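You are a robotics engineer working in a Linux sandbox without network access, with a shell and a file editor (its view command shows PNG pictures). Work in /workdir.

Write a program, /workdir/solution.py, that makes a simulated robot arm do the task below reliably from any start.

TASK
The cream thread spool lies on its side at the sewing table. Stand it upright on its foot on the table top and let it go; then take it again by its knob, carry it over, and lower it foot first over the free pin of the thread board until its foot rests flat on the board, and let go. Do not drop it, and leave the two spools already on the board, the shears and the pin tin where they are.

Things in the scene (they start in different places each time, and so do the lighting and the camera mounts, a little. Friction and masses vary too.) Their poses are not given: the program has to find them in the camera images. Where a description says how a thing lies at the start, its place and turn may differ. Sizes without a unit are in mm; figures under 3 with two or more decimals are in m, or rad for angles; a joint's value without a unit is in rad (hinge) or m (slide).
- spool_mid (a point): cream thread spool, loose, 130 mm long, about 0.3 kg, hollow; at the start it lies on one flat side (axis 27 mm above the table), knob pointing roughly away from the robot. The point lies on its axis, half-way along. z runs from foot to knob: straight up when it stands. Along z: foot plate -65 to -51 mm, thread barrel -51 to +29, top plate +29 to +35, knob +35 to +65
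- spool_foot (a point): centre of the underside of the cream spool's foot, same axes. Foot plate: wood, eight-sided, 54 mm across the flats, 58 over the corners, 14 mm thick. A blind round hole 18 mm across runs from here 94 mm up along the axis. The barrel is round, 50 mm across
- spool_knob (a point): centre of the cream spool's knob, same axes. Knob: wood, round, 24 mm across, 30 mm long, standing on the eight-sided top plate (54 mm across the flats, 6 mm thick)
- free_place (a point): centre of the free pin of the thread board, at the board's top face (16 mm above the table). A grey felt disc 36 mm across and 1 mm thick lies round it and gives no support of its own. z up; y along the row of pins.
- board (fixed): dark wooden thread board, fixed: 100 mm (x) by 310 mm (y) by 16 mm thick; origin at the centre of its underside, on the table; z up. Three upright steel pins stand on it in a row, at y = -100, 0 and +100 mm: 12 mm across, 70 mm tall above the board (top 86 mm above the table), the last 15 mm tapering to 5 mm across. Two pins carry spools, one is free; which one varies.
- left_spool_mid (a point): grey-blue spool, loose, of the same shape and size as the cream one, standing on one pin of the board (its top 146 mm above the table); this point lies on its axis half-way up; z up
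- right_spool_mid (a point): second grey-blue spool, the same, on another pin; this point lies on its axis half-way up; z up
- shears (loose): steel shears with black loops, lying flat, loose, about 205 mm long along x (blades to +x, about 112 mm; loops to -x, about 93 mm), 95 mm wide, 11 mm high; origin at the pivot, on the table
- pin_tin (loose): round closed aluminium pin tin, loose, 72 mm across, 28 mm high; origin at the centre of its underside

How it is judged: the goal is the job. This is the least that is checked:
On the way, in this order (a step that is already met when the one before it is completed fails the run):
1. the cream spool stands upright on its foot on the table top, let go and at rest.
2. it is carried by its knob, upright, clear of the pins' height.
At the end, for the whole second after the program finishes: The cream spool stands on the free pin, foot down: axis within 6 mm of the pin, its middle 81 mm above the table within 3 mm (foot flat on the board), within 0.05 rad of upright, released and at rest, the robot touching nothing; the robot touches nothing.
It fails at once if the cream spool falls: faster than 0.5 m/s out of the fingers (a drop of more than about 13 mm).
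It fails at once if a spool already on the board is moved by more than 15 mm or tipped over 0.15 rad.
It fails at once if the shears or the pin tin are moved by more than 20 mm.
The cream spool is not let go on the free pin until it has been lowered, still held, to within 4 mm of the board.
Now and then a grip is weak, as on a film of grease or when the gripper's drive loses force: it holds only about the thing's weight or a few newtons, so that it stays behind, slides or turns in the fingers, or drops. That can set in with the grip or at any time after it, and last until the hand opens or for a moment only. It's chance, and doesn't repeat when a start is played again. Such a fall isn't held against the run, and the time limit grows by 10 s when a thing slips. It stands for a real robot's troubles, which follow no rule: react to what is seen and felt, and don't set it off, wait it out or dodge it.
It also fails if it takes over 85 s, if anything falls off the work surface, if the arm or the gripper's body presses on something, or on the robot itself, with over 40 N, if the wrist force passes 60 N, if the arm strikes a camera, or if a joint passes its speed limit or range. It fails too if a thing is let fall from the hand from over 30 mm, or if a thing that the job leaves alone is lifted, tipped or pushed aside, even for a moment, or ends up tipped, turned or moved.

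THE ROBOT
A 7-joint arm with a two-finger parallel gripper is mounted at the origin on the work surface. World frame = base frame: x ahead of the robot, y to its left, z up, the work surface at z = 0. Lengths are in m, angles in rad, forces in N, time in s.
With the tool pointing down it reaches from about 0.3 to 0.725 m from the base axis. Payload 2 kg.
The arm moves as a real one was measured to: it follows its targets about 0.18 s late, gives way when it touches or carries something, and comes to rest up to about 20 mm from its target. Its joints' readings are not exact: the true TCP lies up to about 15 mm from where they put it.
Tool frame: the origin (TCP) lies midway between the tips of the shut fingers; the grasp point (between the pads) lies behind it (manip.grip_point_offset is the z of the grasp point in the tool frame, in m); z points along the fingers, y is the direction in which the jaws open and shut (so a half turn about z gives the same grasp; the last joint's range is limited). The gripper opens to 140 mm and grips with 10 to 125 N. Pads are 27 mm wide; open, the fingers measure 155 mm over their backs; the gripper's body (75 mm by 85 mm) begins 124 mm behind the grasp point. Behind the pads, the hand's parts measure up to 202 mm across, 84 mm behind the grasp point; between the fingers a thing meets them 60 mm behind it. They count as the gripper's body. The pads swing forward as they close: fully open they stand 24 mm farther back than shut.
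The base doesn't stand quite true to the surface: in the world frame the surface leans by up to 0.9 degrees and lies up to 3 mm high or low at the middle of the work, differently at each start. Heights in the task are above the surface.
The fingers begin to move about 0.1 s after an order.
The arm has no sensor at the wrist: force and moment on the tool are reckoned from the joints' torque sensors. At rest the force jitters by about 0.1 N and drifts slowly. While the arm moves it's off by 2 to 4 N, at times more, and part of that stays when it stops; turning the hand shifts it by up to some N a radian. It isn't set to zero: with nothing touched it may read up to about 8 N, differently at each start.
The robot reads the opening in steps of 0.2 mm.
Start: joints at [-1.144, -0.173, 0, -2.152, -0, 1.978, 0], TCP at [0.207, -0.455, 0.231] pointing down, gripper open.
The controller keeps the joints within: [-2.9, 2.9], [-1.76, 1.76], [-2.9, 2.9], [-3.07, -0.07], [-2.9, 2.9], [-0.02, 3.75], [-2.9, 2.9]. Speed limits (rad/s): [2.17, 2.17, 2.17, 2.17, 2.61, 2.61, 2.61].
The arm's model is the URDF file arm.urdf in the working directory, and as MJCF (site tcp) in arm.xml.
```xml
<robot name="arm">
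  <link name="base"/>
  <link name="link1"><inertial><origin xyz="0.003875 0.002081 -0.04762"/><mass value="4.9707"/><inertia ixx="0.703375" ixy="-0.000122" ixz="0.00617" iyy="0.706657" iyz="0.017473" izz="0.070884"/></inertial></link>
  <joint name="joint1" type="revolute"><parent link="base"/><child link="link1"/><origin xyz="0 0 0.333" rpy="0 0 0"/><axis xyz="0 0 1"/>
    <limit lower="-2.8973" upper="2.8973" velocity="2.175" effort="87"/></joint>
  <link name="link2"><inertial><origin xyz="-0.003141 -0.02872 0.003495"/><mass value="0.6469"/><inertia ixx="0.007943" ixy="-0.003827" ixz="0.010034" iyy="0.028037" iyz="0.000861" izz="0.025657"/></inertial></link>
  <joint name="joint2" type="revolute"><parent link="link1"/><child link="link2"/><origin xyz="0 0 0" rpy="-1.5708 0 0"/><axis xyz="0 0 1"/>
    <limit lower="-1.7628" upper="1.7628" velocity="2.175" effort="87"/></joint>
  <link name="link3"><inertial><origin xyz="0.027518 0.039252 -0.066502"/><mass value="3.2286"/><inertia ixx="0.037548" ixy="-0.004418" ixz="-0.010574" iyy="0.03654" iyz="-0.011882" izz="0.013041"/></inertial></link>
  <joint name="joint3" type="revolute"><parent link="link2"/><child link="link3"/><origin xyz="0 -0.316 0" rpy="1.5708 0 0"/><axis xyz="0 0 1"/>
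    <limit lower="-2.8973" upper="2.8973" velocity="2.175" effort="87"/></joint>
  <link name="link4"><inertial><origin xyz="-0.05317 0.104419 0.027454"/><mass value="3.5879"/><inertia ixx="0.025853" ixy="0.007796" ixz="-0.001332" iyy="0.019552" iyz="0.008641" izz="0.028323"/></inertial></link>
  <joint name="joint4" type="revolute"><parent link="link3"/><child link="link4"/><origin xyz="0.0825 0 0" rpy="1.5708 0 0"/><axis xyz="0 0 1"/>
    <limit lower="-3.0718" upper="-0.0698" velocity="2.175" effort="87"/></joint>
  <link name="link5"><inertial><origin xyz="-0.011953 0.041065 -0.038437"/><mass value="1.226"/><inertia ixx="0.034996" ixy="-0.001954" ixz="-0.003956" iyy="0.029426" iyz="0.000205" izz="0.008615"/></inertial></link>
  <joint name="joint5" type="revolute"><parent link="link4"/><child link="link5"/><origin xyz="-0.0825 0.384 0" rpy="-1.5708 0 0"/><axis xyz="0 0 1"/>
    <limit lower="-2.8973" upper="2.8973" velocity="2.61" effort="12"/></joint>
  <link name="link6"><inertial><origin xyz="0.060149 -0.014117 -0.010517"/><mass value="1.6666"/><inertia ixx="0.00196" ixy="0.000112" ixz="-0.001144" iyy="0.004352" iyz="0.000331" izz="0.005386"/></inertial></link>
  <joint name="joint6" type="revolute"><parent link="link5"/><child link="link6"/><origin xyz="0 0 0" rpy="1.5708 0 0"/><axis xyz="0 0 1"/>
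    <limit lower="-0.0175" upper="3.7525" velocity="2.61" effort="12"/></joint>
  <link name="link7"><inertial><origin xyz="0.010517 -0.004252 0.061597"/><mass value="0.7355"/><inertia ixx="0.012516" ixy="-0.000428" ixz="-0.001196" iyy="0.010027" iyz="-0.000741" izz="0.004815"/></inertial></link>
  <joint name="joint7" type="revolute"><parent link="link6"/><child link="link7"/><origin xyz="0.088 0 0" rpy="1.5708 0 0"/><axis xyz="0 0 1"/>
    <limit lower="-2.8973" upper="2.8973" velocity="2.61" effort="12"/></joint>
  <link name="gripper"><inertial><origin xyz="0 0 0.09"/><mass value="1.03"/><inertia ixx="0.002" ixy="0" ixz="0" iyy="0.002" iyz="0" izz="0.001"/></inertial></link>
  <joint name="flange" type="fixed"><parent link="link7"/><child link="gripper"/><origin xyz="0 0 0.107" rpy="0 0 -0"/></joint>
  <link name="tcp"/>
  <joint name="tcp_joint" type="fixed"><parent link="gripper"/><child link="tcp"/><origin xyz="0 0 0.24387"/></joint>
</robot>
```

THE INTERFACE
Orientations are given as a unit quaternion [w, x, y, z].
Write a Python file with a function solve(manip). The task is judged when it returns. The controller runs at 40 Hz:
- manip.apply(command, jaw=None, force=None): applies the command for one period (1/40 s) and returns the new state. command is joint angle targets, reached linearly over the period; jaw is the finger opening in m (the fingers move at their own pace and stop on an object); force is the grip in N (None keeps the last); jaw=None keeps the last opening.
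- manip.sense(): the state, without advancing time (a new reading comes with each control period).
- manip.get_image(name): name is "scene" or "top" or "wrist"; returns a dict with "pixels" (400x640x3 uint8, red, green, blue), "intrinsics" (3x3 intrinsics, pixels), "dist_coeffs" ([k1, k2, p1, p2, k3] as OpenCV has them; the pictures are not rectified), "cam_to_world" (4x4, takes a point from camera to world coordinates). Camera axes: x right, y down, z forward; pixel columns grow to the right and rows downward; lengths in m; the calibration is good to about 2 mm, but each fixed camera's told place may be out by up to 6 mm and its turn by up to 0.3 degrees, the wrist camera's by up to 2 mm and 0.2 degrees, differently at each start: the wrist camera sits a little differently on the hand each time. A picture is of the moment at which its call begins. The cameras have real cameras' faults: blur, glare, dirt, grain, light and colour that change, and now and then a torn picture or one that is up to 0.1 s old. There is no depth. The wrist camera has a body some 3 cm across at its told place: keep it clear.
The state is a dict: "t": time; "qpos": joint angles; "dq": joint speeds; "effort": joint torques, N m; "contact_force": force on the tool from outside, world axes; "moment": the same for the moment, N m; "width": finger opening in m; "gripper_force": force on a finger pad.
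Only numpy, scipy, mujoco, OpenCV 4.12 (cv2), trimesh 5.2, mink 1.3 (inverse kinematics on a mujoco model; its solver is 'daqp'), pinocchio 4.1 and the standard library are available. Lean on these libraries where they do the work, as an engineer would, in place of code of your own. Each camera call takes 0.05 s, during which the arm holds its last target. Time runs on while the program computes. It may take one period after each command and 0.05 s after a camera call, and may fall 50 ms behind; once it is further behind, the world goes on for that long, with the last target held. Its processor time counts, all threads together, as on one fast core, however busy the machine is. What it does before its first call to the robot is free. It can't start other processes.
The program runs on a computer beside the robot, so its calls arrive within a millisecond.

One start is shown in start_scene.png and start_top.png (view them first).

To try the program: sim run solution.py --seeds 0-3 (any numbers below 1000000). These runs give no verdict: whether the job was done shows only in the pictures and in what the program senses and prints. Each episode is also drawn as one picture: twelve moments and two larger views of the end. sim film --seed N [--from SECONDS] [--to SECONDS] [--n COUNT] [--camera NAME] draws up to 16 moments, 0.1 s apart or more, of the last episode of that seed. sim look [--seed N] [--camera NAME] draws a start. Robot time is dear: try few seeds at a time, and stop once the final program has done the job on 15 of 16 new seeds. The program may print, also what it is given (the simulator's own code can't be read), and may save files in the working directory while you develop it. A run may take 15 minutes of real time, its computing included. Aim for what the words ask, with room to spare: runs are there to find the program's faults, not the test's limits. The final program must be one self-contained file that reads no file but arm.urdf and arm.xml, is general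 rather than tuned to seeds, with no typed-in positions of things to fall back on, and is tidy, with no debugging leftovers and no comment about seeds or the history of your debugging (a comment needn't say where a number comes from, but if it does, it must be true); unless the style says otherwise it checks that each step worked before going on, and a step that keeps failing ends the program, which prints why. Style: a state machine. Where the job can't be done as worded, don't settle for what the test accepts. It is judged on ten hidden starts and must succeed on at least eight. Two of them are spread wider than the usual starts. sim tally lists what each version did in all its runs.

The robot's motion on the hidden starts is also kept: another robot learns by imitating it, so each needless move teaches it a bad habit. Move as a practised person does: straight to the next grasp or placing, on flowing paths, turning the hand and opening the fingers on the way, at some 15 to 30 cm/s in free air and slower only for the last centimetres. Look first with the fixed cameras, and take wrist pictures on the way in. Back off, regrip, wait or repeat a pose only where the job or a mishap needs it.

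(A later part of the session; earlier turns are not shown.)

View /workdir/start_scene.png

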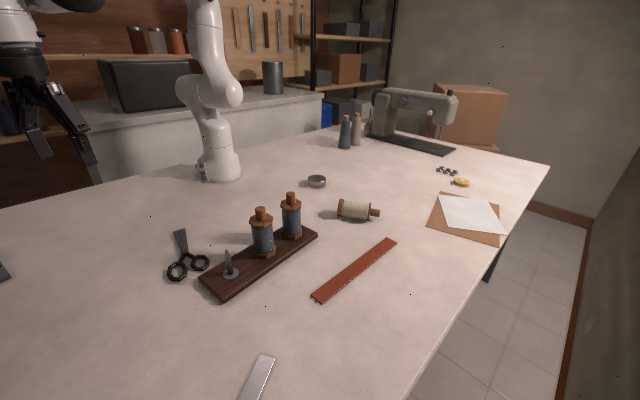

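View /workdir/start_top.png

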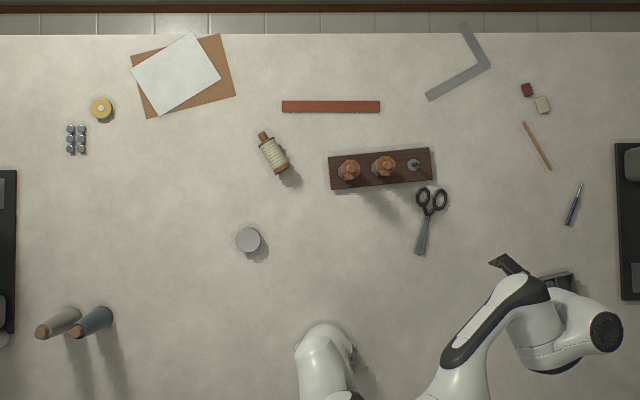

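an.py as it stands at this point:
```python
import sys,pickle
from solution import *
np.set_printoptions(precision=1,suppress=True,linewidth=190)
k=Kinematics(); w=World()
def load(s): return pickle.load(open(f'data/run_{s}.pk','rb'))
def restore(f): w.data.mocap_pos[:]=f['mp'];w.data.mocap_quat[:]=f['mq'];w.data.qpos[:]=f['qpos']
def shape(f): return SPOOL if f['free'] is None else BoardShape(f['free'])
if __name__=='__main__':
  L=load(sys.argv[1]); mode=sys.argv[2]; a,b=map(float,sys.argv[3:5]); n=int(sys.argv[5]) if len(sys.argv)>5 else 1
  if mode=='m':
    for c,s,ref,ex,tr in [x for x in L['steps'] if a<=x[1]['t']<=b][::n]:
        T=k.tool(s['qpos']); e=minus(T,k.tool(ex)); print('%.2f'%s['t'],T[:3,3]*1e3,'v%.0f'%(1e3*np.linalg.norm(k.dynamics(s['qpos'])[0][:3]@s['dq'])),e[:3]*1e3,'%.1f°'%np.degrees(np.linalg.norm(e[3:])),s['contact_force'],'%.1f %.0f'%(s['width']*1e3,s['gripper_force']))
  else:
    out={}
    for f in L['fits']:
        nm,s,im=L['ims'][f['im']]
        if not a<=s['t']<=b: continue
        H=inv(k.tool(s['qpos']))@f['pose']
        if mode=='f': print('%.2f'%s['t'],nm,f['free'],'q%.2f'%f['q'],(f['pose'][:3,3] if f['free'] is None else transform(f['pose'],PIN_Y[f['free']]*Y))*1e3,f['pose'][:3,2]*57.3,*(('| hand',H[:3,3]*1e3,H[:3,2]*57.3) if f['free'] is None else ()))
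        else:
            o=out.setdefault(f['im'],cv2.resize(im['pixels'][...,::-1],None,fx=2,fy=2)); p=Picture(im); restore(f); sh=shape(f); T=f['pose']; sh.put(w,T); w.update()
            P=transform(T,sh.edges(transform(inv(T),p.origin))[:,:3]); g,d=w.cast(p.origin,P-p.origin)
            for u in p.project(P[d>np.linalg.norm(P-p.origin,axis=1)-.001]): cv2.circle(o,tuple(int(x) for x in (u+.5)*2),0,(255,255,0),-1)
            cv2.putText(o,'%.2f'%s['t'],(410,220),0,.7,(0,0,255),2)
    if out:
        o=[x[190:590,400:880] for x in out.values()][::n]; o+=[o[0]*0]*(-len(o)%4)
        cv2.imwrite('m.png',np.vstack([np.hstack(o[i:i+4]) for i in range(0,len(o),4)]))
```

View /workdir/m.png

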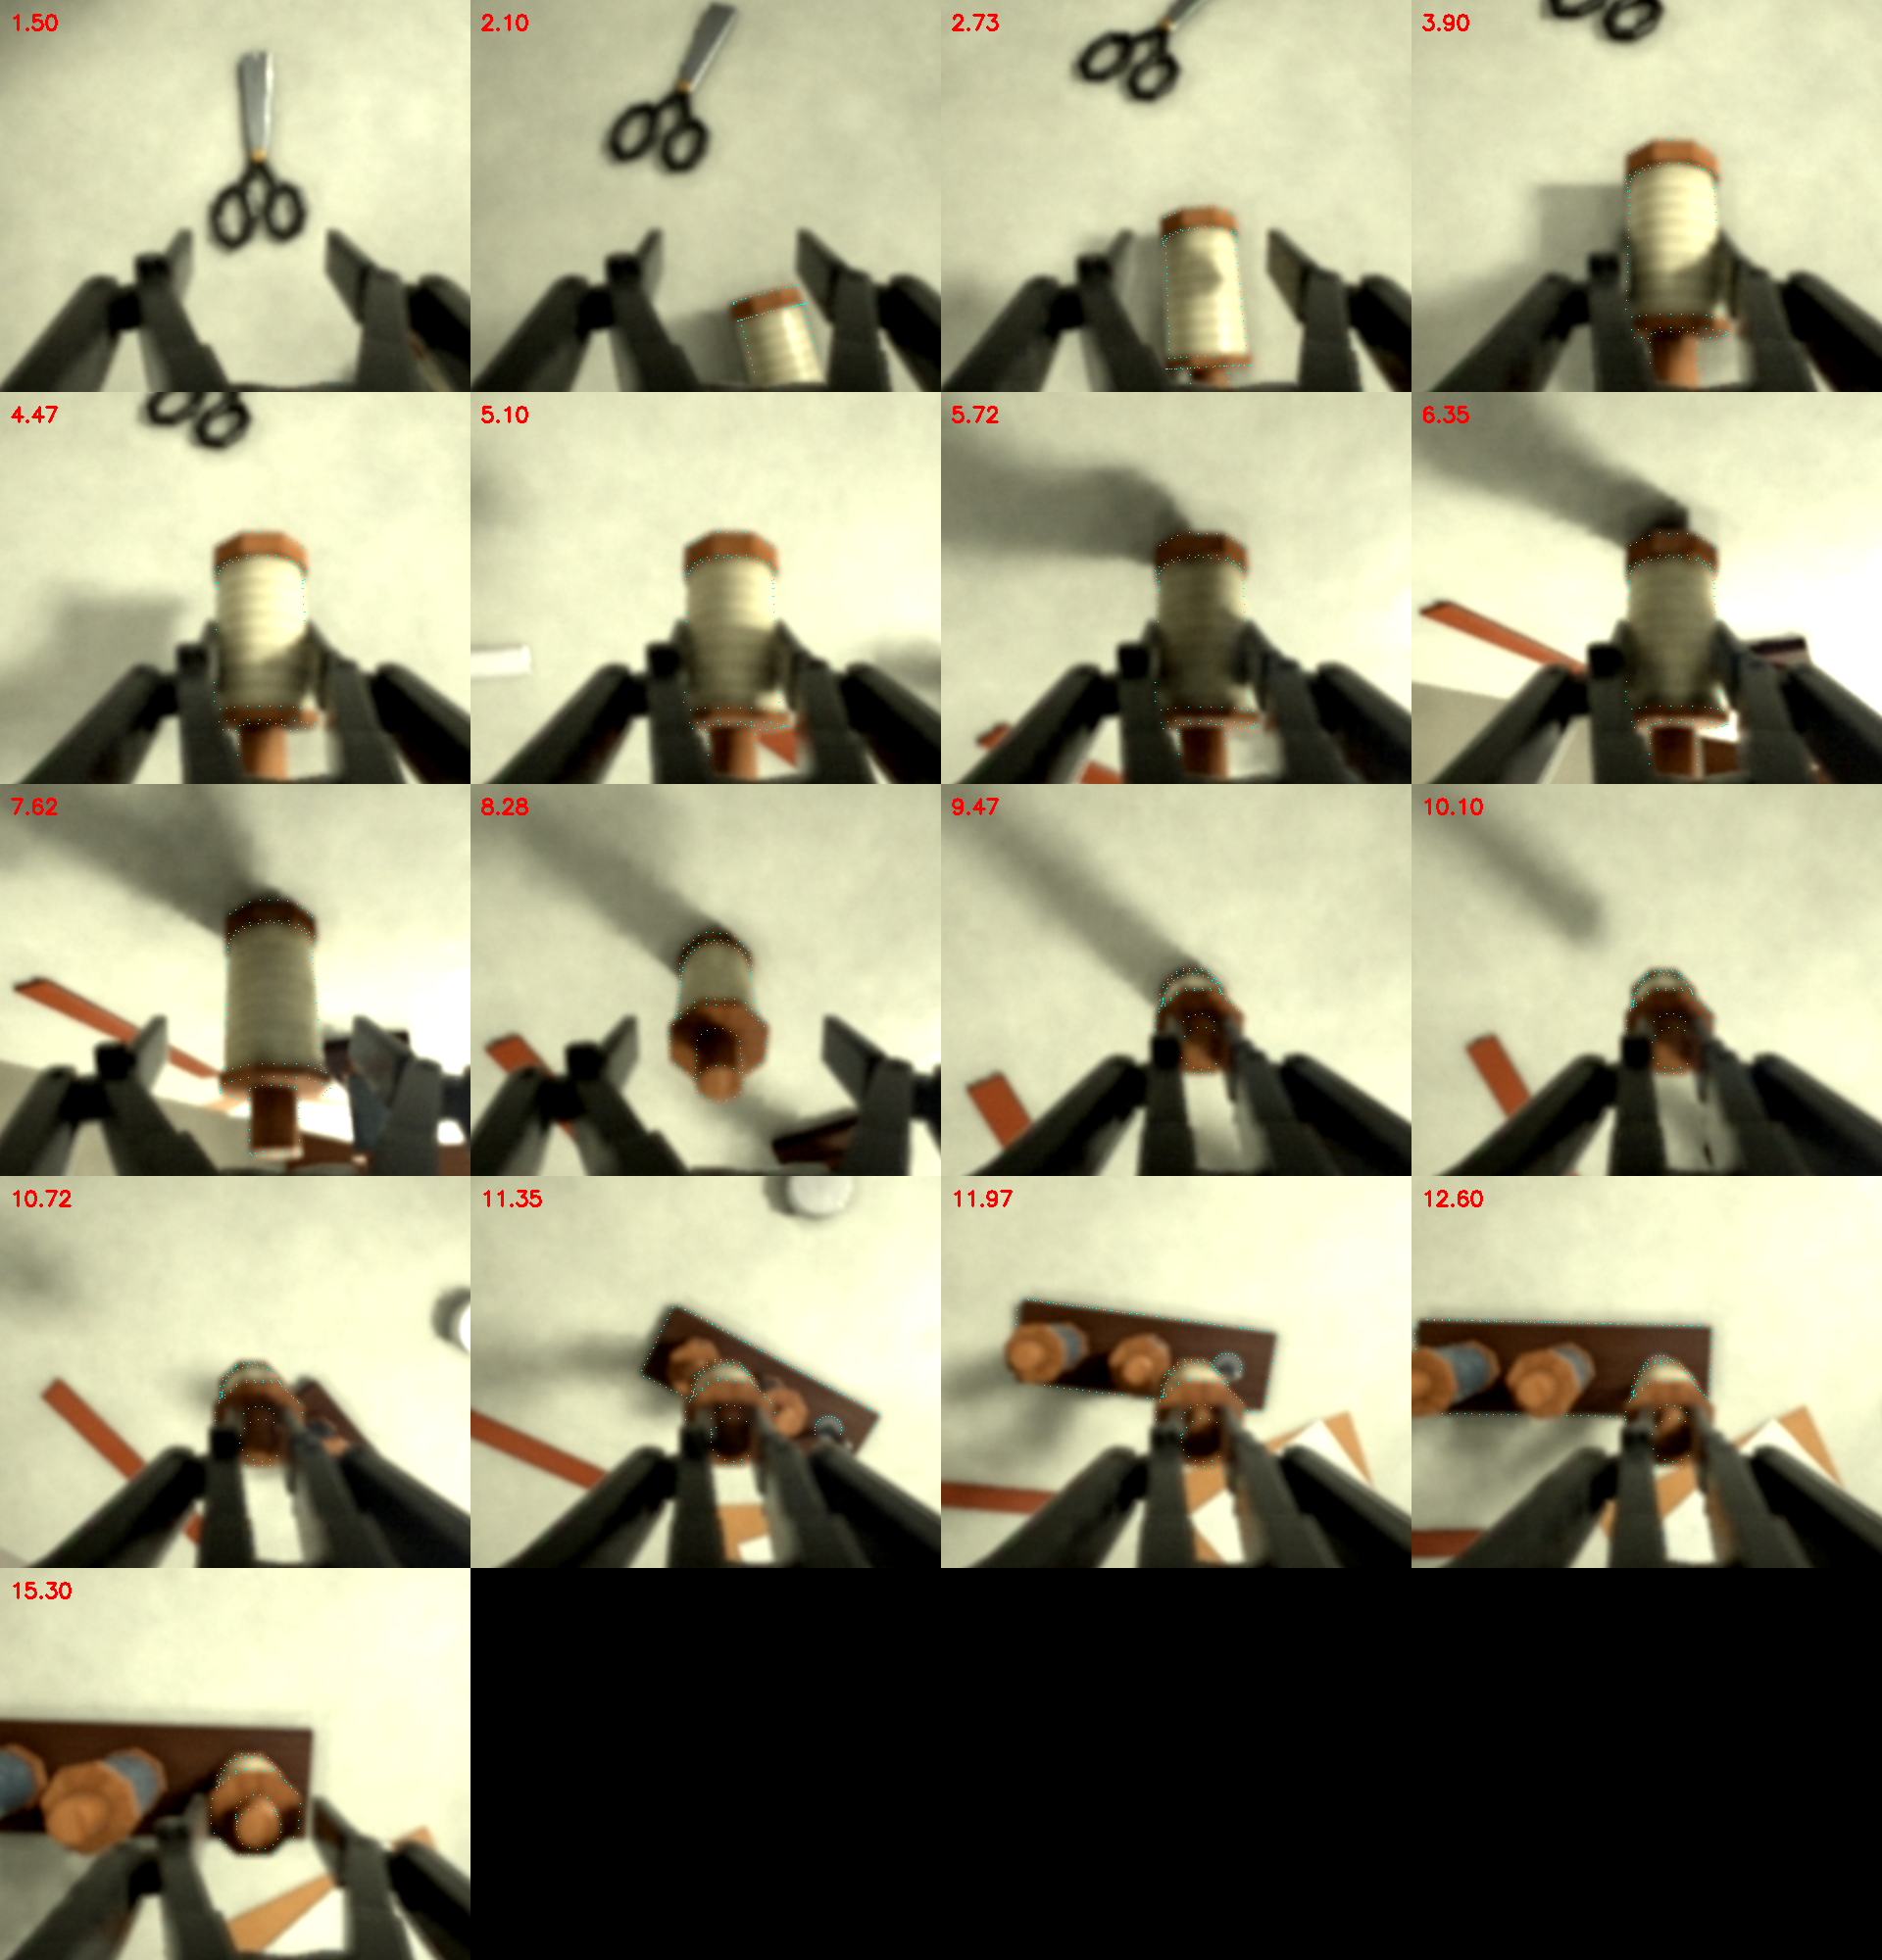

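```bash
cd /workdir; python - <<'E'
from an import *
np.set_printoptions(precision=2)
L=load(0)
for c,s,ref,ex,tr in [x for x in L['steps'] if 4.1<=x[1]['t']<=5.9][::2]:
    print('%.2f'%s['t'],'c-q',c-s['qpos'],'dq',s['dq'],'err',ex-s['qpos'])
E
```

```text
4.10 c-q [ 0.01 -0.04  0.01  0.01 -0.01 -0.05 -0.  ] dq [ 0.   -0.03  0.03  0.   -0.   -0.   -0.  ] err [ 0.01 -0.01  0.   -0.01 -0.    0.    0.01]
4.15 c-q [ 0.01 -0.05  0.    0.03 -0.02 -0.07 -0.02] dq [ 0.03 -0.07  0.02 -0.    0.   -0.    0.  ] err [ 0.   -0.01  0.   -0.01 -0.   -0.    0.01]
4.25 c-q [-0.01 -0.14  0.01 -0.13 -0.    0.   -0.03] dq [ 0.06 -0.11  0.    0.11  0.   -0.17 -0.  ] err [-0.   -0.01  0.   -0.01 -0.   -0.02  0.  ]
4.30 c-q [-0.03 -0.19  0.01 -0.2   0.02  0.05 -0.04] dq [ 0.04 -0.22  0.01 -0.01 -0.   -0.13 -0.01] err [-0.   -0.01 -0.   -0.01 -0.   -0.02 -0.  ]
4.35 c-q [-0.04 -0.26  0.02 -0.3   0.03  0.09 -0.04] dq [-0.01 -0.42  0.02 -0.34  0.01  0.07 -0.05] err [-0.   -0.02 -0.   -0.01 -0.   -0.02 -0.  ]
4.40 c-q [-0.05 -0.34  0.03 -0.42  0.04  0.15 -0.06] dq [-0.05 -0.61  0.01 -0.65  0.05  0.25 -0.1 ] err [-0.   -0.02  0.   -0.02 -0.   -0.01 -0.  ]
4.45 c-q [-0.05 -0.33  0.03 -0.43  0.04  0.18 -0.06] dq [-0.11 -0.87  0.04 -0.95  0.11  0.55 -0.16] err [-0.   -0.03  0.01 -0.04 -0.   -0.01 -0.  ]
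4.55 c-q [-0.05 -0.31  0.03 -0.45  0.05  0.18 -0.07] dq [-0.21 -1.17  0.1  -1.07  0.19  0.87 -0.28] err [ 0.   -0.04  0.01 -0.08 -0.   -0.01  0.  ]
4.60 c-q [-0.05 -0.31  0.03 -0.47  0.06  0.2  -0.09] dq [-0.21 -1.12  0.1  -1.11  0.18  0.52 -0.25] err [ 0.   -0.03  0.01 -0.1  -0.   -0.    0.01]
4.65 c-q [-0.05 -0.31  0.03 -0.49  0.07  0.21 -0.1 ] dq [-0.22 -1.14  0.1  -1.18  0.27  0.86 -0.38] err [ 0.01 -0.02  0.01 -0.11 -0.   -0.    0.01]
4.70 c-q [-0.05 -0.3   0.03 -0.51  0.07  0.22 -0.11] dq [-0.23 -1.15  0.12 -1.2   0.31  1.   -0.43] err [ 0.01 -0.02  0.01 -0.12 -0.    0.01  0.01]
4.75 c-q [-0.05 -0.29  0.03 -0.53  0.08  0.23 -0.12] dq [-0.23 -1.15  0.12 -1.22  0.34  1.02 -0.47] err [ 0.01 -0.01  0.01 -0.13 -0.    0.01  0.01]
4.85 c-q [-0.05 -0.26  0.03 -0.54  0.1   0.23 -0.15] dq [-0.21 -1.11  0.11 -1.29  0.43  1.05 -0.58] err [ 0.01  0.    0.01 -0.15 -0.    0.01  0.01]
4.90 c-q [-0.06 -0.26  0.03 -0.57  0.12  0.25 -0.18] dq [-0.17 -1.    0.09 -1.3   0.32  0.67 -0.46] err [ 0.01  0.01  0.01 -0.15 -0.    0.02  0.01]
4.95 c-q [-0.06 -0.26  0.03 -0.58  0.14  0.27 -0.21] dq [-0.2  -0.98  0.08 -1.41  0.59  1.14 -0.8 ] err [ 0.01  0.01  0.   -0.14 -0.    0.02  0.01]
5.00 c-q [-0.07 -0.25  0.03 -0.58  0.16  0.26 -0.24] dq [-0.23 -0.96  0.08 -1.43  0.72  1.3  -0.96] err [ 0.    0.02  0.   -0.14 -0.    0.02  0.  ]
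5.05 c-q [-0.07 -0.23  0.02 -0.55  0.18  0.25 -0.26] dq [-0.25 -0.93  0.07 -1.45  0.82  1.3  -1.1 ] err [-0.    0.01  0.   -0.14  0.    0.02 -0.  ]
5.10 c-q [-0.06 -0.2   0.02 -0.53  0.19  0.23 -0.28] dq [-0.27 -0.89  0.06 -1.48  0.94  1.22 -1.24] err [-0.    0.01  0.   -0.14  0.    0.02 -0.  ]
5.20 c-q [-0.05 -0.13  0.02 -0.41  0.21  0.18 -0.29] dq [-0.25 -0.7   0.03 -1.56  0.96  0.86 -1.25] err [-0.01  0.01  0.   -0.12  0.    0.02 -0.01]
5.25 c-q [-0.04 -0.12  0.01 -0.37  0.22  0.16 -0.3 ] dq [-0.22 -0.56  0.01 -1.64  1.07  0.8  -1.4 ] err [-0.01  0.01 -0.   -0.09  0.    0.02 -0.01]
5.30 c-q [-0.04 -0.11  0.01 -0.31  0.22  0.14 -0.3 ] dq [-0.19 -0.38  0.   -1.68  1.26  0.68 -1.58] err [-0.01  0.01 -0.   -0.05  0.01  0.02 -0.01]
5.35 c-q [-0.04 -0.1   0.   -0.25  0.22  0.12 -0.29] dq [-0.18 -0.23  0.   -1.61  1.23  0.7  -1.6 ] err [-0.   -0.   -0.   -0.01  0.01  0.02 -0.01]
5.40 c-q [-0.03 -0.1   0.   -0.2   0.21  0.1  -0.28] dq [-0.16 -0.13  0.   -1.38  1.2   0.72 -1.59] err [-0.   -0.01 -0.    0.03  0.01  0.01 -0.  ]
5.50 c-q [-0.03 -0.09 -0.01 -0.11  0.21  0.04 -0.27] dq [-0.14 -0.09 -0.   -0.81  1.    0.48 -1.34] err [ 0.   -0.03 -0.01  0.08  0.   -0.02  0.01]
5.55 c-q [-0.03 -0.1  -0.01 -0.09  0.22  0.02 -0.28] dq [-0.13 -0.2  -0.02 -0.46  1.06  0.3  -1.36] err [ 0.   -0.03 -0.01  0.09 -0.   -0.03  0.02]
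5.60 c-q [-0.03 -0.09 -0.01 -0.07  0.21 -0.01 -0.28] dq [-0.13 -0.24 -0.04 -0.36  1.24  0.1  -1.49] err [ 0.   -0.03 -0.01  0.09 -0.   -0.03  0.01]
5.65 c-q [-0.03 -0.08 -0.02 -0.05  0.2  -0.04 -0.27] dq [-0.13 -0.23 -0.05 -0.29  1.2   0.01 -1.47] err [ 0.01 -0.02 -0.01  0.09  0.   -0.02  0.01]
5.70 c-q [-0.03 -0.07 -0.02 -0.04  0.2  -0.05 -0.27] dq [-0.12 -0.2  -0.06 -0.23  1.14 -0.01 -1.42] err [ 0.01 -0.02 -0.01  0.08  0.   -0.02  0.01]
5.80 c-q [-0.04 -0.03 -0.02 -0.03  0.19 -0.07 -0.27] dq [-0.14 -0.11 -0.08 -0.12  1.05 -0.17 -1.36] err [ 0.01 -0.   -0.01  0.07  0.   -0.02  0.01]
5.85 c-q [-0.04  0.   -0.02 -0.02  0.19 -0.08 -0.28] dq [-0.14 -0.06 -0.07 -0.08  0.71 -0.16 -1.02] err [ 0.01  0.   -0.01  0.06  0.   -0.02  0.  ]
5.90 c-q [-0.04  0.02 -0.02 -0.01  0.19 -0.09 -0.29] dq [-0.16  0.02 -0.06 -0.08  1.05 -0.28 -1.4 ] err [ 0.01  0.01 -0.01  0.05  0.   -0.01  0.  ]
```

```bash
cd /workdir; cat > id4.py <<'E'
from an import *
import sys
np.set_printoptions(precision=2)
logs=[[x for x in pickle.load(open('data/id.pk','rb'))[0]]]+[[x[:2] for x in load(s)['steps']] for s in sys.argv[1:]]
Kq=np.array([40,30,50,25,35,25,10.]);Dq=np.array([4,6,5,5,3,2,1.]);I=np.eye(7)
pre=[]
for log in logs:
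    t=np.array([s['t'] for c,s in log]);Q=np.array([s['qpos'] for c,s in log]);V=np.array([s['dq'] for c,s in log])
    tc=[0];cc=[Q[0]]
    for a,(c,_) in zip(t,log):
        if a-tc[-1]>.03: tc.append(a-.025);cc.append(cc[-1])
        tc.append(a);cc.append(c)
    tt=np.arange(0,t[-1],.0025);C=np.array([np.interp(tt,tc,j) for j in np.array(cc).T]).T
    pre.append((log,t,Q,V,np.gradient(V,t,axis=0),tt,C,[k.dynamics(q) for q in Q],[k.tool(q) for q in Q]))
from scipy.signal import lfilter
for delay,tau in [(0,1e-4),(.025,1e-4),(.05,1e-4),(.075,1e-4),(0,.03),(.025,.03),(.05,.03),(0,.06),(.025,.06),(0,.09),(0.025,.09)]:
    rows=[];y=[]
    for n,(log,t,Q,V,A,tt,C,D,T) in enumerate(pre):
        al=1-np.exp(-.0025/tau);F=lfilter([al],[1,al-1],C-C[0],axis=0)+C[0]
        for i in range(1,len(t)-1):
            s=log[i][1]
            if (n==0 and 7.9<t[i]<9.2) or t[i+1]-t[i-1]>.055 or np.linalg.norm(s['contact_force'])>13: continue
            c=F[max(0,min(len(F)-1,round((t[i]-delay)/.0025)))];J,M=D[i];x=minus(k.tool(c),T[i]);v=J@V[i]
            R=np.c_[Kq*(c-Q[i]),J[:3].T@x[:3],J[3:].T@x[3:],-J[:3].T@v[:3],-J[3:].T@v[3:],-M@A[i],-A[i],-J[2]*(s['gripper_force']>5),-np.diag(V[i]),-np.diag(np.sign(V[i])),np.kron(np.eye(len(pre))[n],-I)]
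            rows+=list(R[abs(V[i])>.02])
    R=np.array(rows);x=np.linalg.lstsq(R[:,1:],-R[:,0])[0];print(delay,tau,'kx,kr,dx,dr,M,arm,W',x[:7],'D',x[7:14],'F',x[14:21],'%.3f'%np.std(R[:,1:]@x+R[:,0]))
print(x[21:].reshape(-1,7))
E
python id4.py 0
```

```text
0 0.0001 kx,kr,dx,dr,M,arm,W [-26.33   2.41 -10.1    0.82   0.1    0.22   0.23] D [7.72 8.34 9.22 7.22 5.82 4.54 1.6 ] F [0.37 0.31 0.35 0.26 0.42 0.52 0.26] 0.573
0.025 0.0001 kx,kr,dx,dr,M,arm,W [-26.79   2.87  -9.54   0.83   0.09   0.17   0.21] D [6.71 7.67 8.04 6.71 5.04 3.99 1.39] F [0.4  0.32 0.38 0.25 0.42 0.53 0.26] 0.489
0.05 0.0001 kx,kr,dx,dr,M,arm,W [-28.06   3.37  -8.87   0.83   0.08   0.17   0.22] D [5.63 6.78 6.77 6.05 4.06 3.35 1.11] F [0.41 0.34 0.4  0.26 0.42 0.54 0.26] 0.393
0.075 0.0001 kx,kr,dx,dr,M,arm,W [-29.82   3.68  -8.22   0.81   0.07   0.1    0.2 ] D [4.59 6.   5.5  5.43 3.2  2.78 0.89] F [0.42 0.34 0.4  0.25 0.4  0.52 0.24] 0.336
0 0.03 kx,kr,dx,dr,M,arm,W [-28.12   3.35  -9.6    0.91   0.09   0.17   0.22] D [6.55 7.48 7.83 6.58 4.84 3.85 1.33] F [0.39 0.32 0.38 0.25 0.42 0.53 0.26] 0.458
0.025 0.03 kx,kr,dx,dr,M,arm,W [-29.49   3.84  -8.98   0.9    0.08   0.13   0.21] D [5.52 6.71 6.59 5.98 3.96 3.25 1.09] F [0.41 0.33 0.39 0.24 0.42 0.54 0.26] 0.376
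0.05 0.03 kx,kr,dx,dr,M,arm,W [-30.1    3.78  -8.09   0.8    0.06   0.09   0.2 ] D [4.48 5.91 5.31 5.36 3.06 2.67 0.85] F [0.41 0.34 0.4  0.24 0.42 0.52 0.25] 0.322
0 0.06 kx,kr,dx,dr,M,arm,W [-29.45   3.72  -8.74   0.87   0.07   0.13   0.2 ] D [5.35 6.55 6.31 5.86 3.78 3.13 1.05] F [0.39 0.33 0.39 0.23 0.42 0.52 0.26] 0.381
0.025 0.06 kx,kr,dx,dr,M,arm,W [-30.23   3.83  -7.92   0.79   0.06   0.09   0.19] D [4.33 5.78 5.06 5.26 2.9  2.55 0.81] F [0.4  0.34 0.4  0.23 0.42 0.51 0.25] 0.327
0 0.09 kx,kr,dx,dr,M,arm,W [-30.26   3.91  -7.75   0.78   0.06   0.1    0.19] D [4.18 5.62 4.83 5.15 2.74 2.41 0.76] F [0.38 0.33 0.39 0.21 0.42 0.51 0.25] 0.337
0.025 0.09 kx,kr,dx,dr,M,arm,W [-30.98   3.94  -6.89   0.68   0.05   0.07   0.18] D [3.17 4.85 3.58 4.55 1.87 1.84 0.52] F [0.38 0.34 0.4  0.2  0.41 0.49 0.24] 0.301
[[-0.1  -0.28  0.25  0.4   0.23 -0.52  0.04]
 [-0.   -0.24 -0.   -0.18  0.14 -0.26 -0.01]]
```

```bash
cd /workdir; sed '/^from scipy.signal/,$d' id4.py > id5.py; cat >> id5.py <<'E'
from scipy.signal import lfilter
np.set_printoptions(precision=4)
m=k.model;d=mujoco.MjData(m)
G=[]
for log,t,Q,V,A,*_ in pre:
    g=[]
    for q,v,(c,s) in zip(Q,V,log):
        d.qpos[:]=q;d.qvel[:]=0;mujoco.mj_forward(m,d);g.append(s['effort']-d.qfrc_bias)
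    G.append(np.array(g)-g[0])
for j in range(7):
  out=[]
  for delay in np.arange(0,.14,.0125):
   for tau in (1e-4,.02,.04,.06,.09):
    rows=[];y=[]
    for n,(log,t,Q,V,A,tt,C,D,T) in enumerate(pre):
        al=1-np.exp(-.0025/tau);F=lfilter([al],[1,al-1],C[:,j]-C[0,j])+C[0,j]
        e=np.interp(t-delay,tt,F)-Q[:,j]; ok=abs(V[:,j])>.02
        rows.append(np.c_[V[:,j],np.sign(V[:,j]),G[n][:,j],np.tile(np.eye(len(pre))[n],(len(t),1))][ok]);y.append(e[ok])
    R=np.vstack(rows);y=np.concatenate(y);x=np.linalg.lstsq(R,y)[0];out.append((np.std(R@x-y),delay,tau,x))
  out.sort(key=lambda o:o[0])
  for o in out[:2]+[o for o in out if o[2]<.001][:1]: print(j,'%.4f d%.3f tau%.2f'%o[:3],o[3])
E
python id5.py 0
```

```text
0 0.0049 d0.075 tau0.06 [ 0.0464  0.0084  0.0006 -0.0101 -0.0042]
0 0.0050 d0.062 tau0.09 [ 0.0306  0.0078  0.0007 -0.01   -0.0044]
0 0.0057 d0.113 tau0.00 [ 0.0661  0.009   0.0006 -0.0104 -0.0042]
1 0.0125 d0.050 tau0.09 [ 0.1098  0.0073  0.0029 -0.0043 -0.001 ]
1 0.0125 d0.038 tau0.09 [ 0.121   0.0073  0.0032 -0.0041  0.0001]
1 0.0140 d0.088 tau0.00 [ 0.1585  0.007   0.0038 -0.0037  0.0028]
2 0.0051 d0.113 tau0.04 [ 0.0303  0.01    0.001   0.0061 -0.006 ]
2 0.0051 d0.100 tau0.04 [ 0.0422  0.01    0.0011  0.0062 -0.0061]
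2 0.0052 d0.138 tau0.00 [ 0.0432  0.0101  0.001   0.0064 -0.0061]
3 0.0252 d0.138 tau0.09 [ 0.0881 -0.0013  0.0021  0.0212 -0.0088]
3 0.0253 d0.125 tau0.09 [ 0.0996 -0.0006  0.002   0.0211 -0.0086]
3 0.0285 d0.138 tau0.00 [ 0.1701  0.0034  0.0014  0.0206 -0.0073]
4 0.0034 d0.062 tau0.09 [ 0.0152  0.0146  0.0027  0.0002 -0.0025]
4 0.0034 d0.075 tau0.09 [ 0.0028  0.0151  0.0022  0.0006 -0.002 ]
4 0.0041 d0.088 tau0.00 [ 0.0789  0.0156  0.002   0.0009 -0.0015]
5 0.0162 d0.100 tau0.06 [ 0.0405  0.0174  0.0027 -0.0152 -0.0123]
5 0.0162 d0.088 tau0.06 [ 0.0518  0.0179  0.0029 -0.0149 -0.0122]
5 0.0167 d0.138 tau0.00 [ 0.0597  0.0186  0.0027 -0.0144 -0.0121]
6 0.0068 d0.062 tau0.06 [ 0.0525  0.0172  0.0154 -0.0018 -0.0041]
6 0.0068 d0.050 tau0.06 [ 0.0649  0.0131  0.0227 -0.001  -0.0046]
6 0.0080 d0.088 tau0.00 [ 0.0859  0.0186  0.014  -0.0019 -0.0038]
```

```bash
cd /workdir; sed '/^for j in range(7)/,$d' id5.py > id6.py; cat >> id6.py <<'E'
np.set_printoptions(precision=2)
log,t,Q,V,A,tt,C,D,T=pre[1]
for i in np.where((t>4.1)&(t<5.7))[0][::3]: print('%.2f'%t[i],log[i][0][1::2],Q[i,1::2],V[i,1::2],G[1][i,1::2])
for off in (0.244,0.1):
 for lin in (0,1):
  for delay,tau in [(.025,1e-4),(.05,1e-4),(.075,1e-4),(.025,.03),(0,.06)]:
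    rows=[];y=[]
    for n,(log,t,Q,V,A,tt,C,D,T) in enumerate(pre):
        al=1-np.exp(-.0025/tau);F=lfilter([al],[1,al-1],C-C[0],axis=0)+C[0]
        for i in range(1,len(t)-1):
            s=log[i][1]
            if (n==0 and 7.9<t[i]<9.2) or t[i+1]-t[i-1]>.055 or np.linalg.norm(s['contact_force'])>13: continue
            c=F[max(0,min(len(F)-1,round((t[i]-delay)/.0025)))];J,M=D[i];J=J.copy();J[:3]+=np.cross(J[3:].T,-off*T[i][:3,2]).T
            x=J@(c-Q[i]) if lin else minus(k.tool(c)@pose(-off*Z),T[i]@pose(-off*Z));v=J@V[i]
            R=np.c_[Kq*(c-Q[i])-Dq*V[i],J[:3].T@x[:3],J[3:].T@x[3:],-J[:3].T@v[:3],-J[3:].T@v[3:],-M@A[i],-A[i],-np.diag(np.sign(V[i])),np.kron(np.eye(len(pre))[n],-I)]
            rows+=list(R[abs(V[i])>.02])
    R=np.array(rows);x=np.linalg.lstsq(R[:,1:],-R[:,0])[0];print(off,lin,delay,tau,x[:6],'F',x[6:13],'%.3f'%np.std(R[:,1:]@x+R[:,0]))
E
python id6.py 0
```

```text
4.12 [ 1.02 -0.85  1.32] [ 1.06 -0.88  1.38] [-0.05  0.    0.  ] [-8.73  2.91 -0.2 ]
4.25 [ 0.91 -1.    1.38] [ 1.05 -0.87  1.37] [-0.11  0.11 -0.17] [-8.62  3.86 -1.01]
4.33 [ 0.82 -1.12  1.43] [ 1.04 -0.87  1.36] [-0.33 -0.19  0.04] [-11.14   1.08  -0.02]
4.40 [ 0.66 -1.32  1.52] [ 1.   -0.9   1.37] [-0.61 -0.65  0.25] [-14.07   3.03   0.78]
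4.47 [ 0.62 -1.4   1.59] [ 0.94 -0.97  1.41] [-0.99 -1.01  0.76] [-23.83   9.66   2.36]
4.60 [ 0.49 -1.58  1.71] [ 0.8  -1.1   1.51] [-1.12 -1.11  0.52] [-0.15 -2.61  0.08]
4.67 [ 0.41 -1.69  1.78] [ 0.72 -1.19  1.57] [-1.15 -1.19  0.95] [-11.4    4.96   2.26]
4.75 [ 0.34 -1.81  1.87] [ 0.63 -1.28  1.64] [-1.15 -1.22  1.02] [-8.67  3.13  1.57]
4.88 [ 0.22 -2.    2.01] [ 0.49 -1.44  1.77] [-1.07 -1.3   0.9 ] [ 2.2  -3.35 -0.5 ]
4.95 [ 0.16 -2.12  2.1 ] [ 0.41 -1.54  1.83] [-0.98 -1.41  1.14] [-9.86  5.1   3.15]
5.03 [ 0.1  -2.21  2.18] [ 0.34 -1.64  1.93] [-0.95 -1.44  1.31] [-6.44  2.79  1.92]
5.10 [ 0.07 -2.28  2.25] [ 0.27 -1.75  2.02] [-0.89 -1.48  1.22] [-2.19 -0.37  0.82]
5.22 [ 0.05 -2.34  2.32] [ 0.18 -1.94  2.15] [-0.62 -1.56  0.65] [ 5.09 -5.53 -0.47]
5.30 [ 0.03 -2.38  2.35] [ 0.14 -2.07  2.2 ] [-0.38 -1.68  0.68] [ 2.06 -3.45 -0.2 ]
5.38 [ 0.01 -2.41  2.36] [ 0.12 -2.19  2.26] [-0.17 -1.51  0.72] [-6.14  5.3   1.65]
5.50 [ 0.01 -2.44  2.38] [ 0.1  -2.33  2.34] [-0.09 -0.81  0.48] [-10.76   8.36   0.91]
5.58 [-0.   -2.46  2.37] [ 0.09 -2.38  2.36] [-0.25 -0.39  0.15] [-5.65  2.62 -0.2 ]
5.65 [-0.   -2.45  2.33] [ 0.07 -2.4   2.37] [-0.23 -0.29  0.01] [-6.3   3.9   0.03]
0.244 0 0.025 0.0001 [-66.35   7.07 -13.55   1.9   -0.02   0.19] F [1.02 0.73 0.57 0.82 1.12 1.11 0.4 ] 0.662
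0.244 0 0.05 0.0001 [-56.24   5.21 -11.61   1.23  -0.     0.18] F [0.85 0.56 0.51 0.61 0.84 0.93 0.3 ] 0.466
0.244 0 0.075 0.0001 [-45.69   3.17 -10.13   0.7    0.03   0.1 ] F [0.68 0.39 0.45 0.4  0.57 0.74 0.2 ] 0.337
0.244 0 0.025 0.03 [-56.97   5.45 -11.67   1.24   0.     0.14] F [0.83 0.54 0.5  0.57 0.81 0.9  0.3 ] 0.440
0.244 0 0 0.06 [-55.54   5.08 -11.37   1.13   0.     0.13] F [0.79 0.5  0.48 0.52 0.76 0.85 0.28] 0.424
0.244 1 0.025 0.0001 [-64.59   6.12 -13.27   1.74  -0.03   0.19] F [1.02 0.71 0.58 0.86 1.12 1.09 0.4 ] 0.667
0.244 1 0.05 0.0001 [-55.54   4.78 -11.53   1.17  -0.01   0.18] F [0.85 0.55 0.52 0.63 0.84 0.92 0.3 ] 0.469
0.244 1 0.075 0.0001 [-45.24   2.93 -10.1    0.67   0.02   0.1 ] F [0.69 0.38 0.45 0.41 0.57 0.73 0.2 ] 0.339
0.244 1 0.025 0.03 [-55.77   4.9  -11.53   1.16  -0.     0.14] F [0.83 0.52 0.5  0.59 0.81 0.89 0.29] 0.444
0.244 1 0 0.06 [-54.09   4.49 -11.21   1.05   0.     0.13] F [0.79 0.48 0.48 0.54 0.76 0.84 0.27] 0.428
0.1 0 0.025 0.0001 [-57.7    8.81 -13.26   2.32   0.02   0.19] F [1.03 0.77 0.54 0.83 1.02 1.11 0.39] 0.663
0.1 0 0.05 0.0001 [-51.44   7.14 -11.76   1.64   0.03   0.18] F [0.83 0.58 0.48 0.6  0.74 0.93 0.29] 0.465
0.1 0 0.075 0.0001 [-45.     5.28 -10.54   1.08   0.04   0.1 ] F [0.64 0.38 0.42 0.38 0.46 0.74 0.19] 0.339
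0.1 0 0.025 0.03 [-53.13   7.62 -11.92   1.68   0.03   0.14] F [0.81 0.55 0.47 0.56 0.71 0.9  0.29] 0.439
0.1 0 0 0.06 [-51.59   7.1  -11.54   1.54   0.03   0.13] F [0.76 0.5  0.45 0.51 0.65 0.85 0.27] 0.425
0.1 1 0.025 0.0001 [-57.7    7.58 -13.05   2.1    0.01   0.19] F [1.02 0.74 0.55 0.85 1.02 1.1  0.39] 0.668
0.1 1 0.05 0.0001 [-52.27   6.48 -11.76   1.54   0.02   0.18] F [0.83 0.55 0.49 0.62 0.74 0.92 0.29] 0.468
0.1 1 0.075 0.0001 [-45.69   4.81 -10.56   1.01   0.04   0.1 ] F [0.64 0.37 0.42 0.39 0.46 0.73 0.19] 0.340
0.1 1 0.025 0.03 [-53.41   6.78 -11.84   1.55   0.02   0.14] F [0.81 0.53 0.48 0.58 0.71 0.89 0.29] 0.442
0.1 1 0 0.06 [-51.62   6.23 -11.45   1.41   0.02   0.13] F [0.76 0.49 0.46 0.53 0.65 0.84 0.27] 0.427
```

```bash
cd /workdir; cat > plant.py <<'E'
import numpy as np,mujoco
# kq7, kx,kr, dx,dr, dq7, fric7, delay, clip, siteoff, tau, armature
P0=np.array([60,45,75,37,52,37,15,400,20,30,3,6,9,7,7,4.5,3,1.5,1.5,1,1,1.3,1.3,1,.7,.05,.2,.1,.025,.05])
class Plant:
    def __init__(s,p,q,b=0):
        s.b=b;s.W=0
        s.m=mujoco.MjModel.from_xml_path('arm.xml'); s.m.opt.gravity[:]=0; s.m.opt.timestep=.005; s.d=mujoco.MjData(s.m); s.d.qpos[:]=q
        s.kq=p[:7]; s.kx=np.repeat(p[7:9],3); s.dx=np.repeat(p[9:11],3); s.m.dof_damping[:]=p[11:18]; s.m.dof_frictionloss[:]=p[18:25]; s.delay=p[25]; s.clip=p[26]; s.m.site_pos[0,2]=p[27]; s.al=1-np.exp(-.005/p[28]); s.m.dof_armature[:]+=p[29]
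        s.m.dof_solimp[:,:2]=.999; s.m.dof_solref[:,0]=.01
        s.ts=[0];s.cs=[np.array(q)];s.f=np.array(q);s.J=np.zeros((6,7)); mujoco.mj_forward(s.m,s.d)
    def to(s,t,c):
        s.ts.append(t);s.cs.append(c); ts=np.array(s.ts[-9:]);cs=np.array(s.cs[-9:]);d=s.d;J=s.J
        tt=np.arange(d.time,t-1e-6,.005)-s.delay
        for c in np.array([np.interp(tt,ts,j) for j in cs.T]).T:
            s.f+=s.al*(c-s.f); mujoco.mj_jacSite(s.m,d,J[:3],J[3:],0); e=np.minimum(np.maximum(s.f-d.qpos,-s.clip),s.clip)
            d.qfrc_applied[:]=s.b+s.kq*e+J.T@(s.kx*(J@e)-s.dx*(J@d.qvel))-s.W*J[2]; mujoco.mj_step(s.m,d)
        return d.qpos.copy()
if __name__=='__main__':
    import pickle,sys,multiprocessing as mp; from scipy.optimize import least_squares
    np.set_printoptions(precision=3,suppress=True,linewidth=150)
    logs=[pickle.load(open('data/id.pk','rb'))[0]]+[[x[:2] for x in pickle.load(open(f'data/run_{s}.pk','rb'))['steps']] for s in sys.argv[1:]]
    def res(x):
        r=[]
        for n,log in enumerate(logs):
            pl=Plant(P0*np.exp(x[:30]),log[0][1]['qpos'],x[30+7*n:37+7*n])
            for c,s in log:
                if s['t']-pl.ts[-1]>.03: pl.to(s['t']-.025,pl.cs[-1])
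                pl.W=2.5*(s['gripper_force']>20)
                r.append((pl.to(s['t'],c)-s['qpos'])*(not (n==0 and 7.9<s['t']<9.6)))
        return np.r_[np.ravel(r),x*.01]
    pool=mp.Pool(4)
    def jac(x):
        R=np.array(pool.map(res,[x]+list(x+.02*np.eye(len(x))))); return (R[1:]-R[0]).T/.02
    o=least_squares(res,np.zeros(30+7*len(logs)),jac,max_nfev=25); p=P0*np.exp(o.x[:30])
    print(p[:7],p[7:11],p[11:18],p[18:25],p[25:],o.x[30:].reshape(-1,7),np.std(o.fun),sep='\n'); np.save('plant.npy',np.r_[p,o.x[30:37]])
E
time OMP_NUM_THREADS=1 python plant.py 0
```

```text
[ 57.475  40.071  62.324  20.343 100.915  43.059  20.969]
[299.083  21.315  23.357   2.906]
[7.06  7.452 8.078 5.079 9.796 3.981 2.183]
[0.936 1.033 0.827 0.89  2.094 1.084 0.892]
[0.055 0.289 0.057 0.01  0.087]
[[ 0.425  1.177  0.349 -0.484 -0.058  0.32   0.047]
 [ 0.28   1.122  0.19  -0.423 -0.125  0.293  0.042]]
0.0019902129334193855

real	0m44.174s
user	2m26.885s
sys	0m0.372s
```

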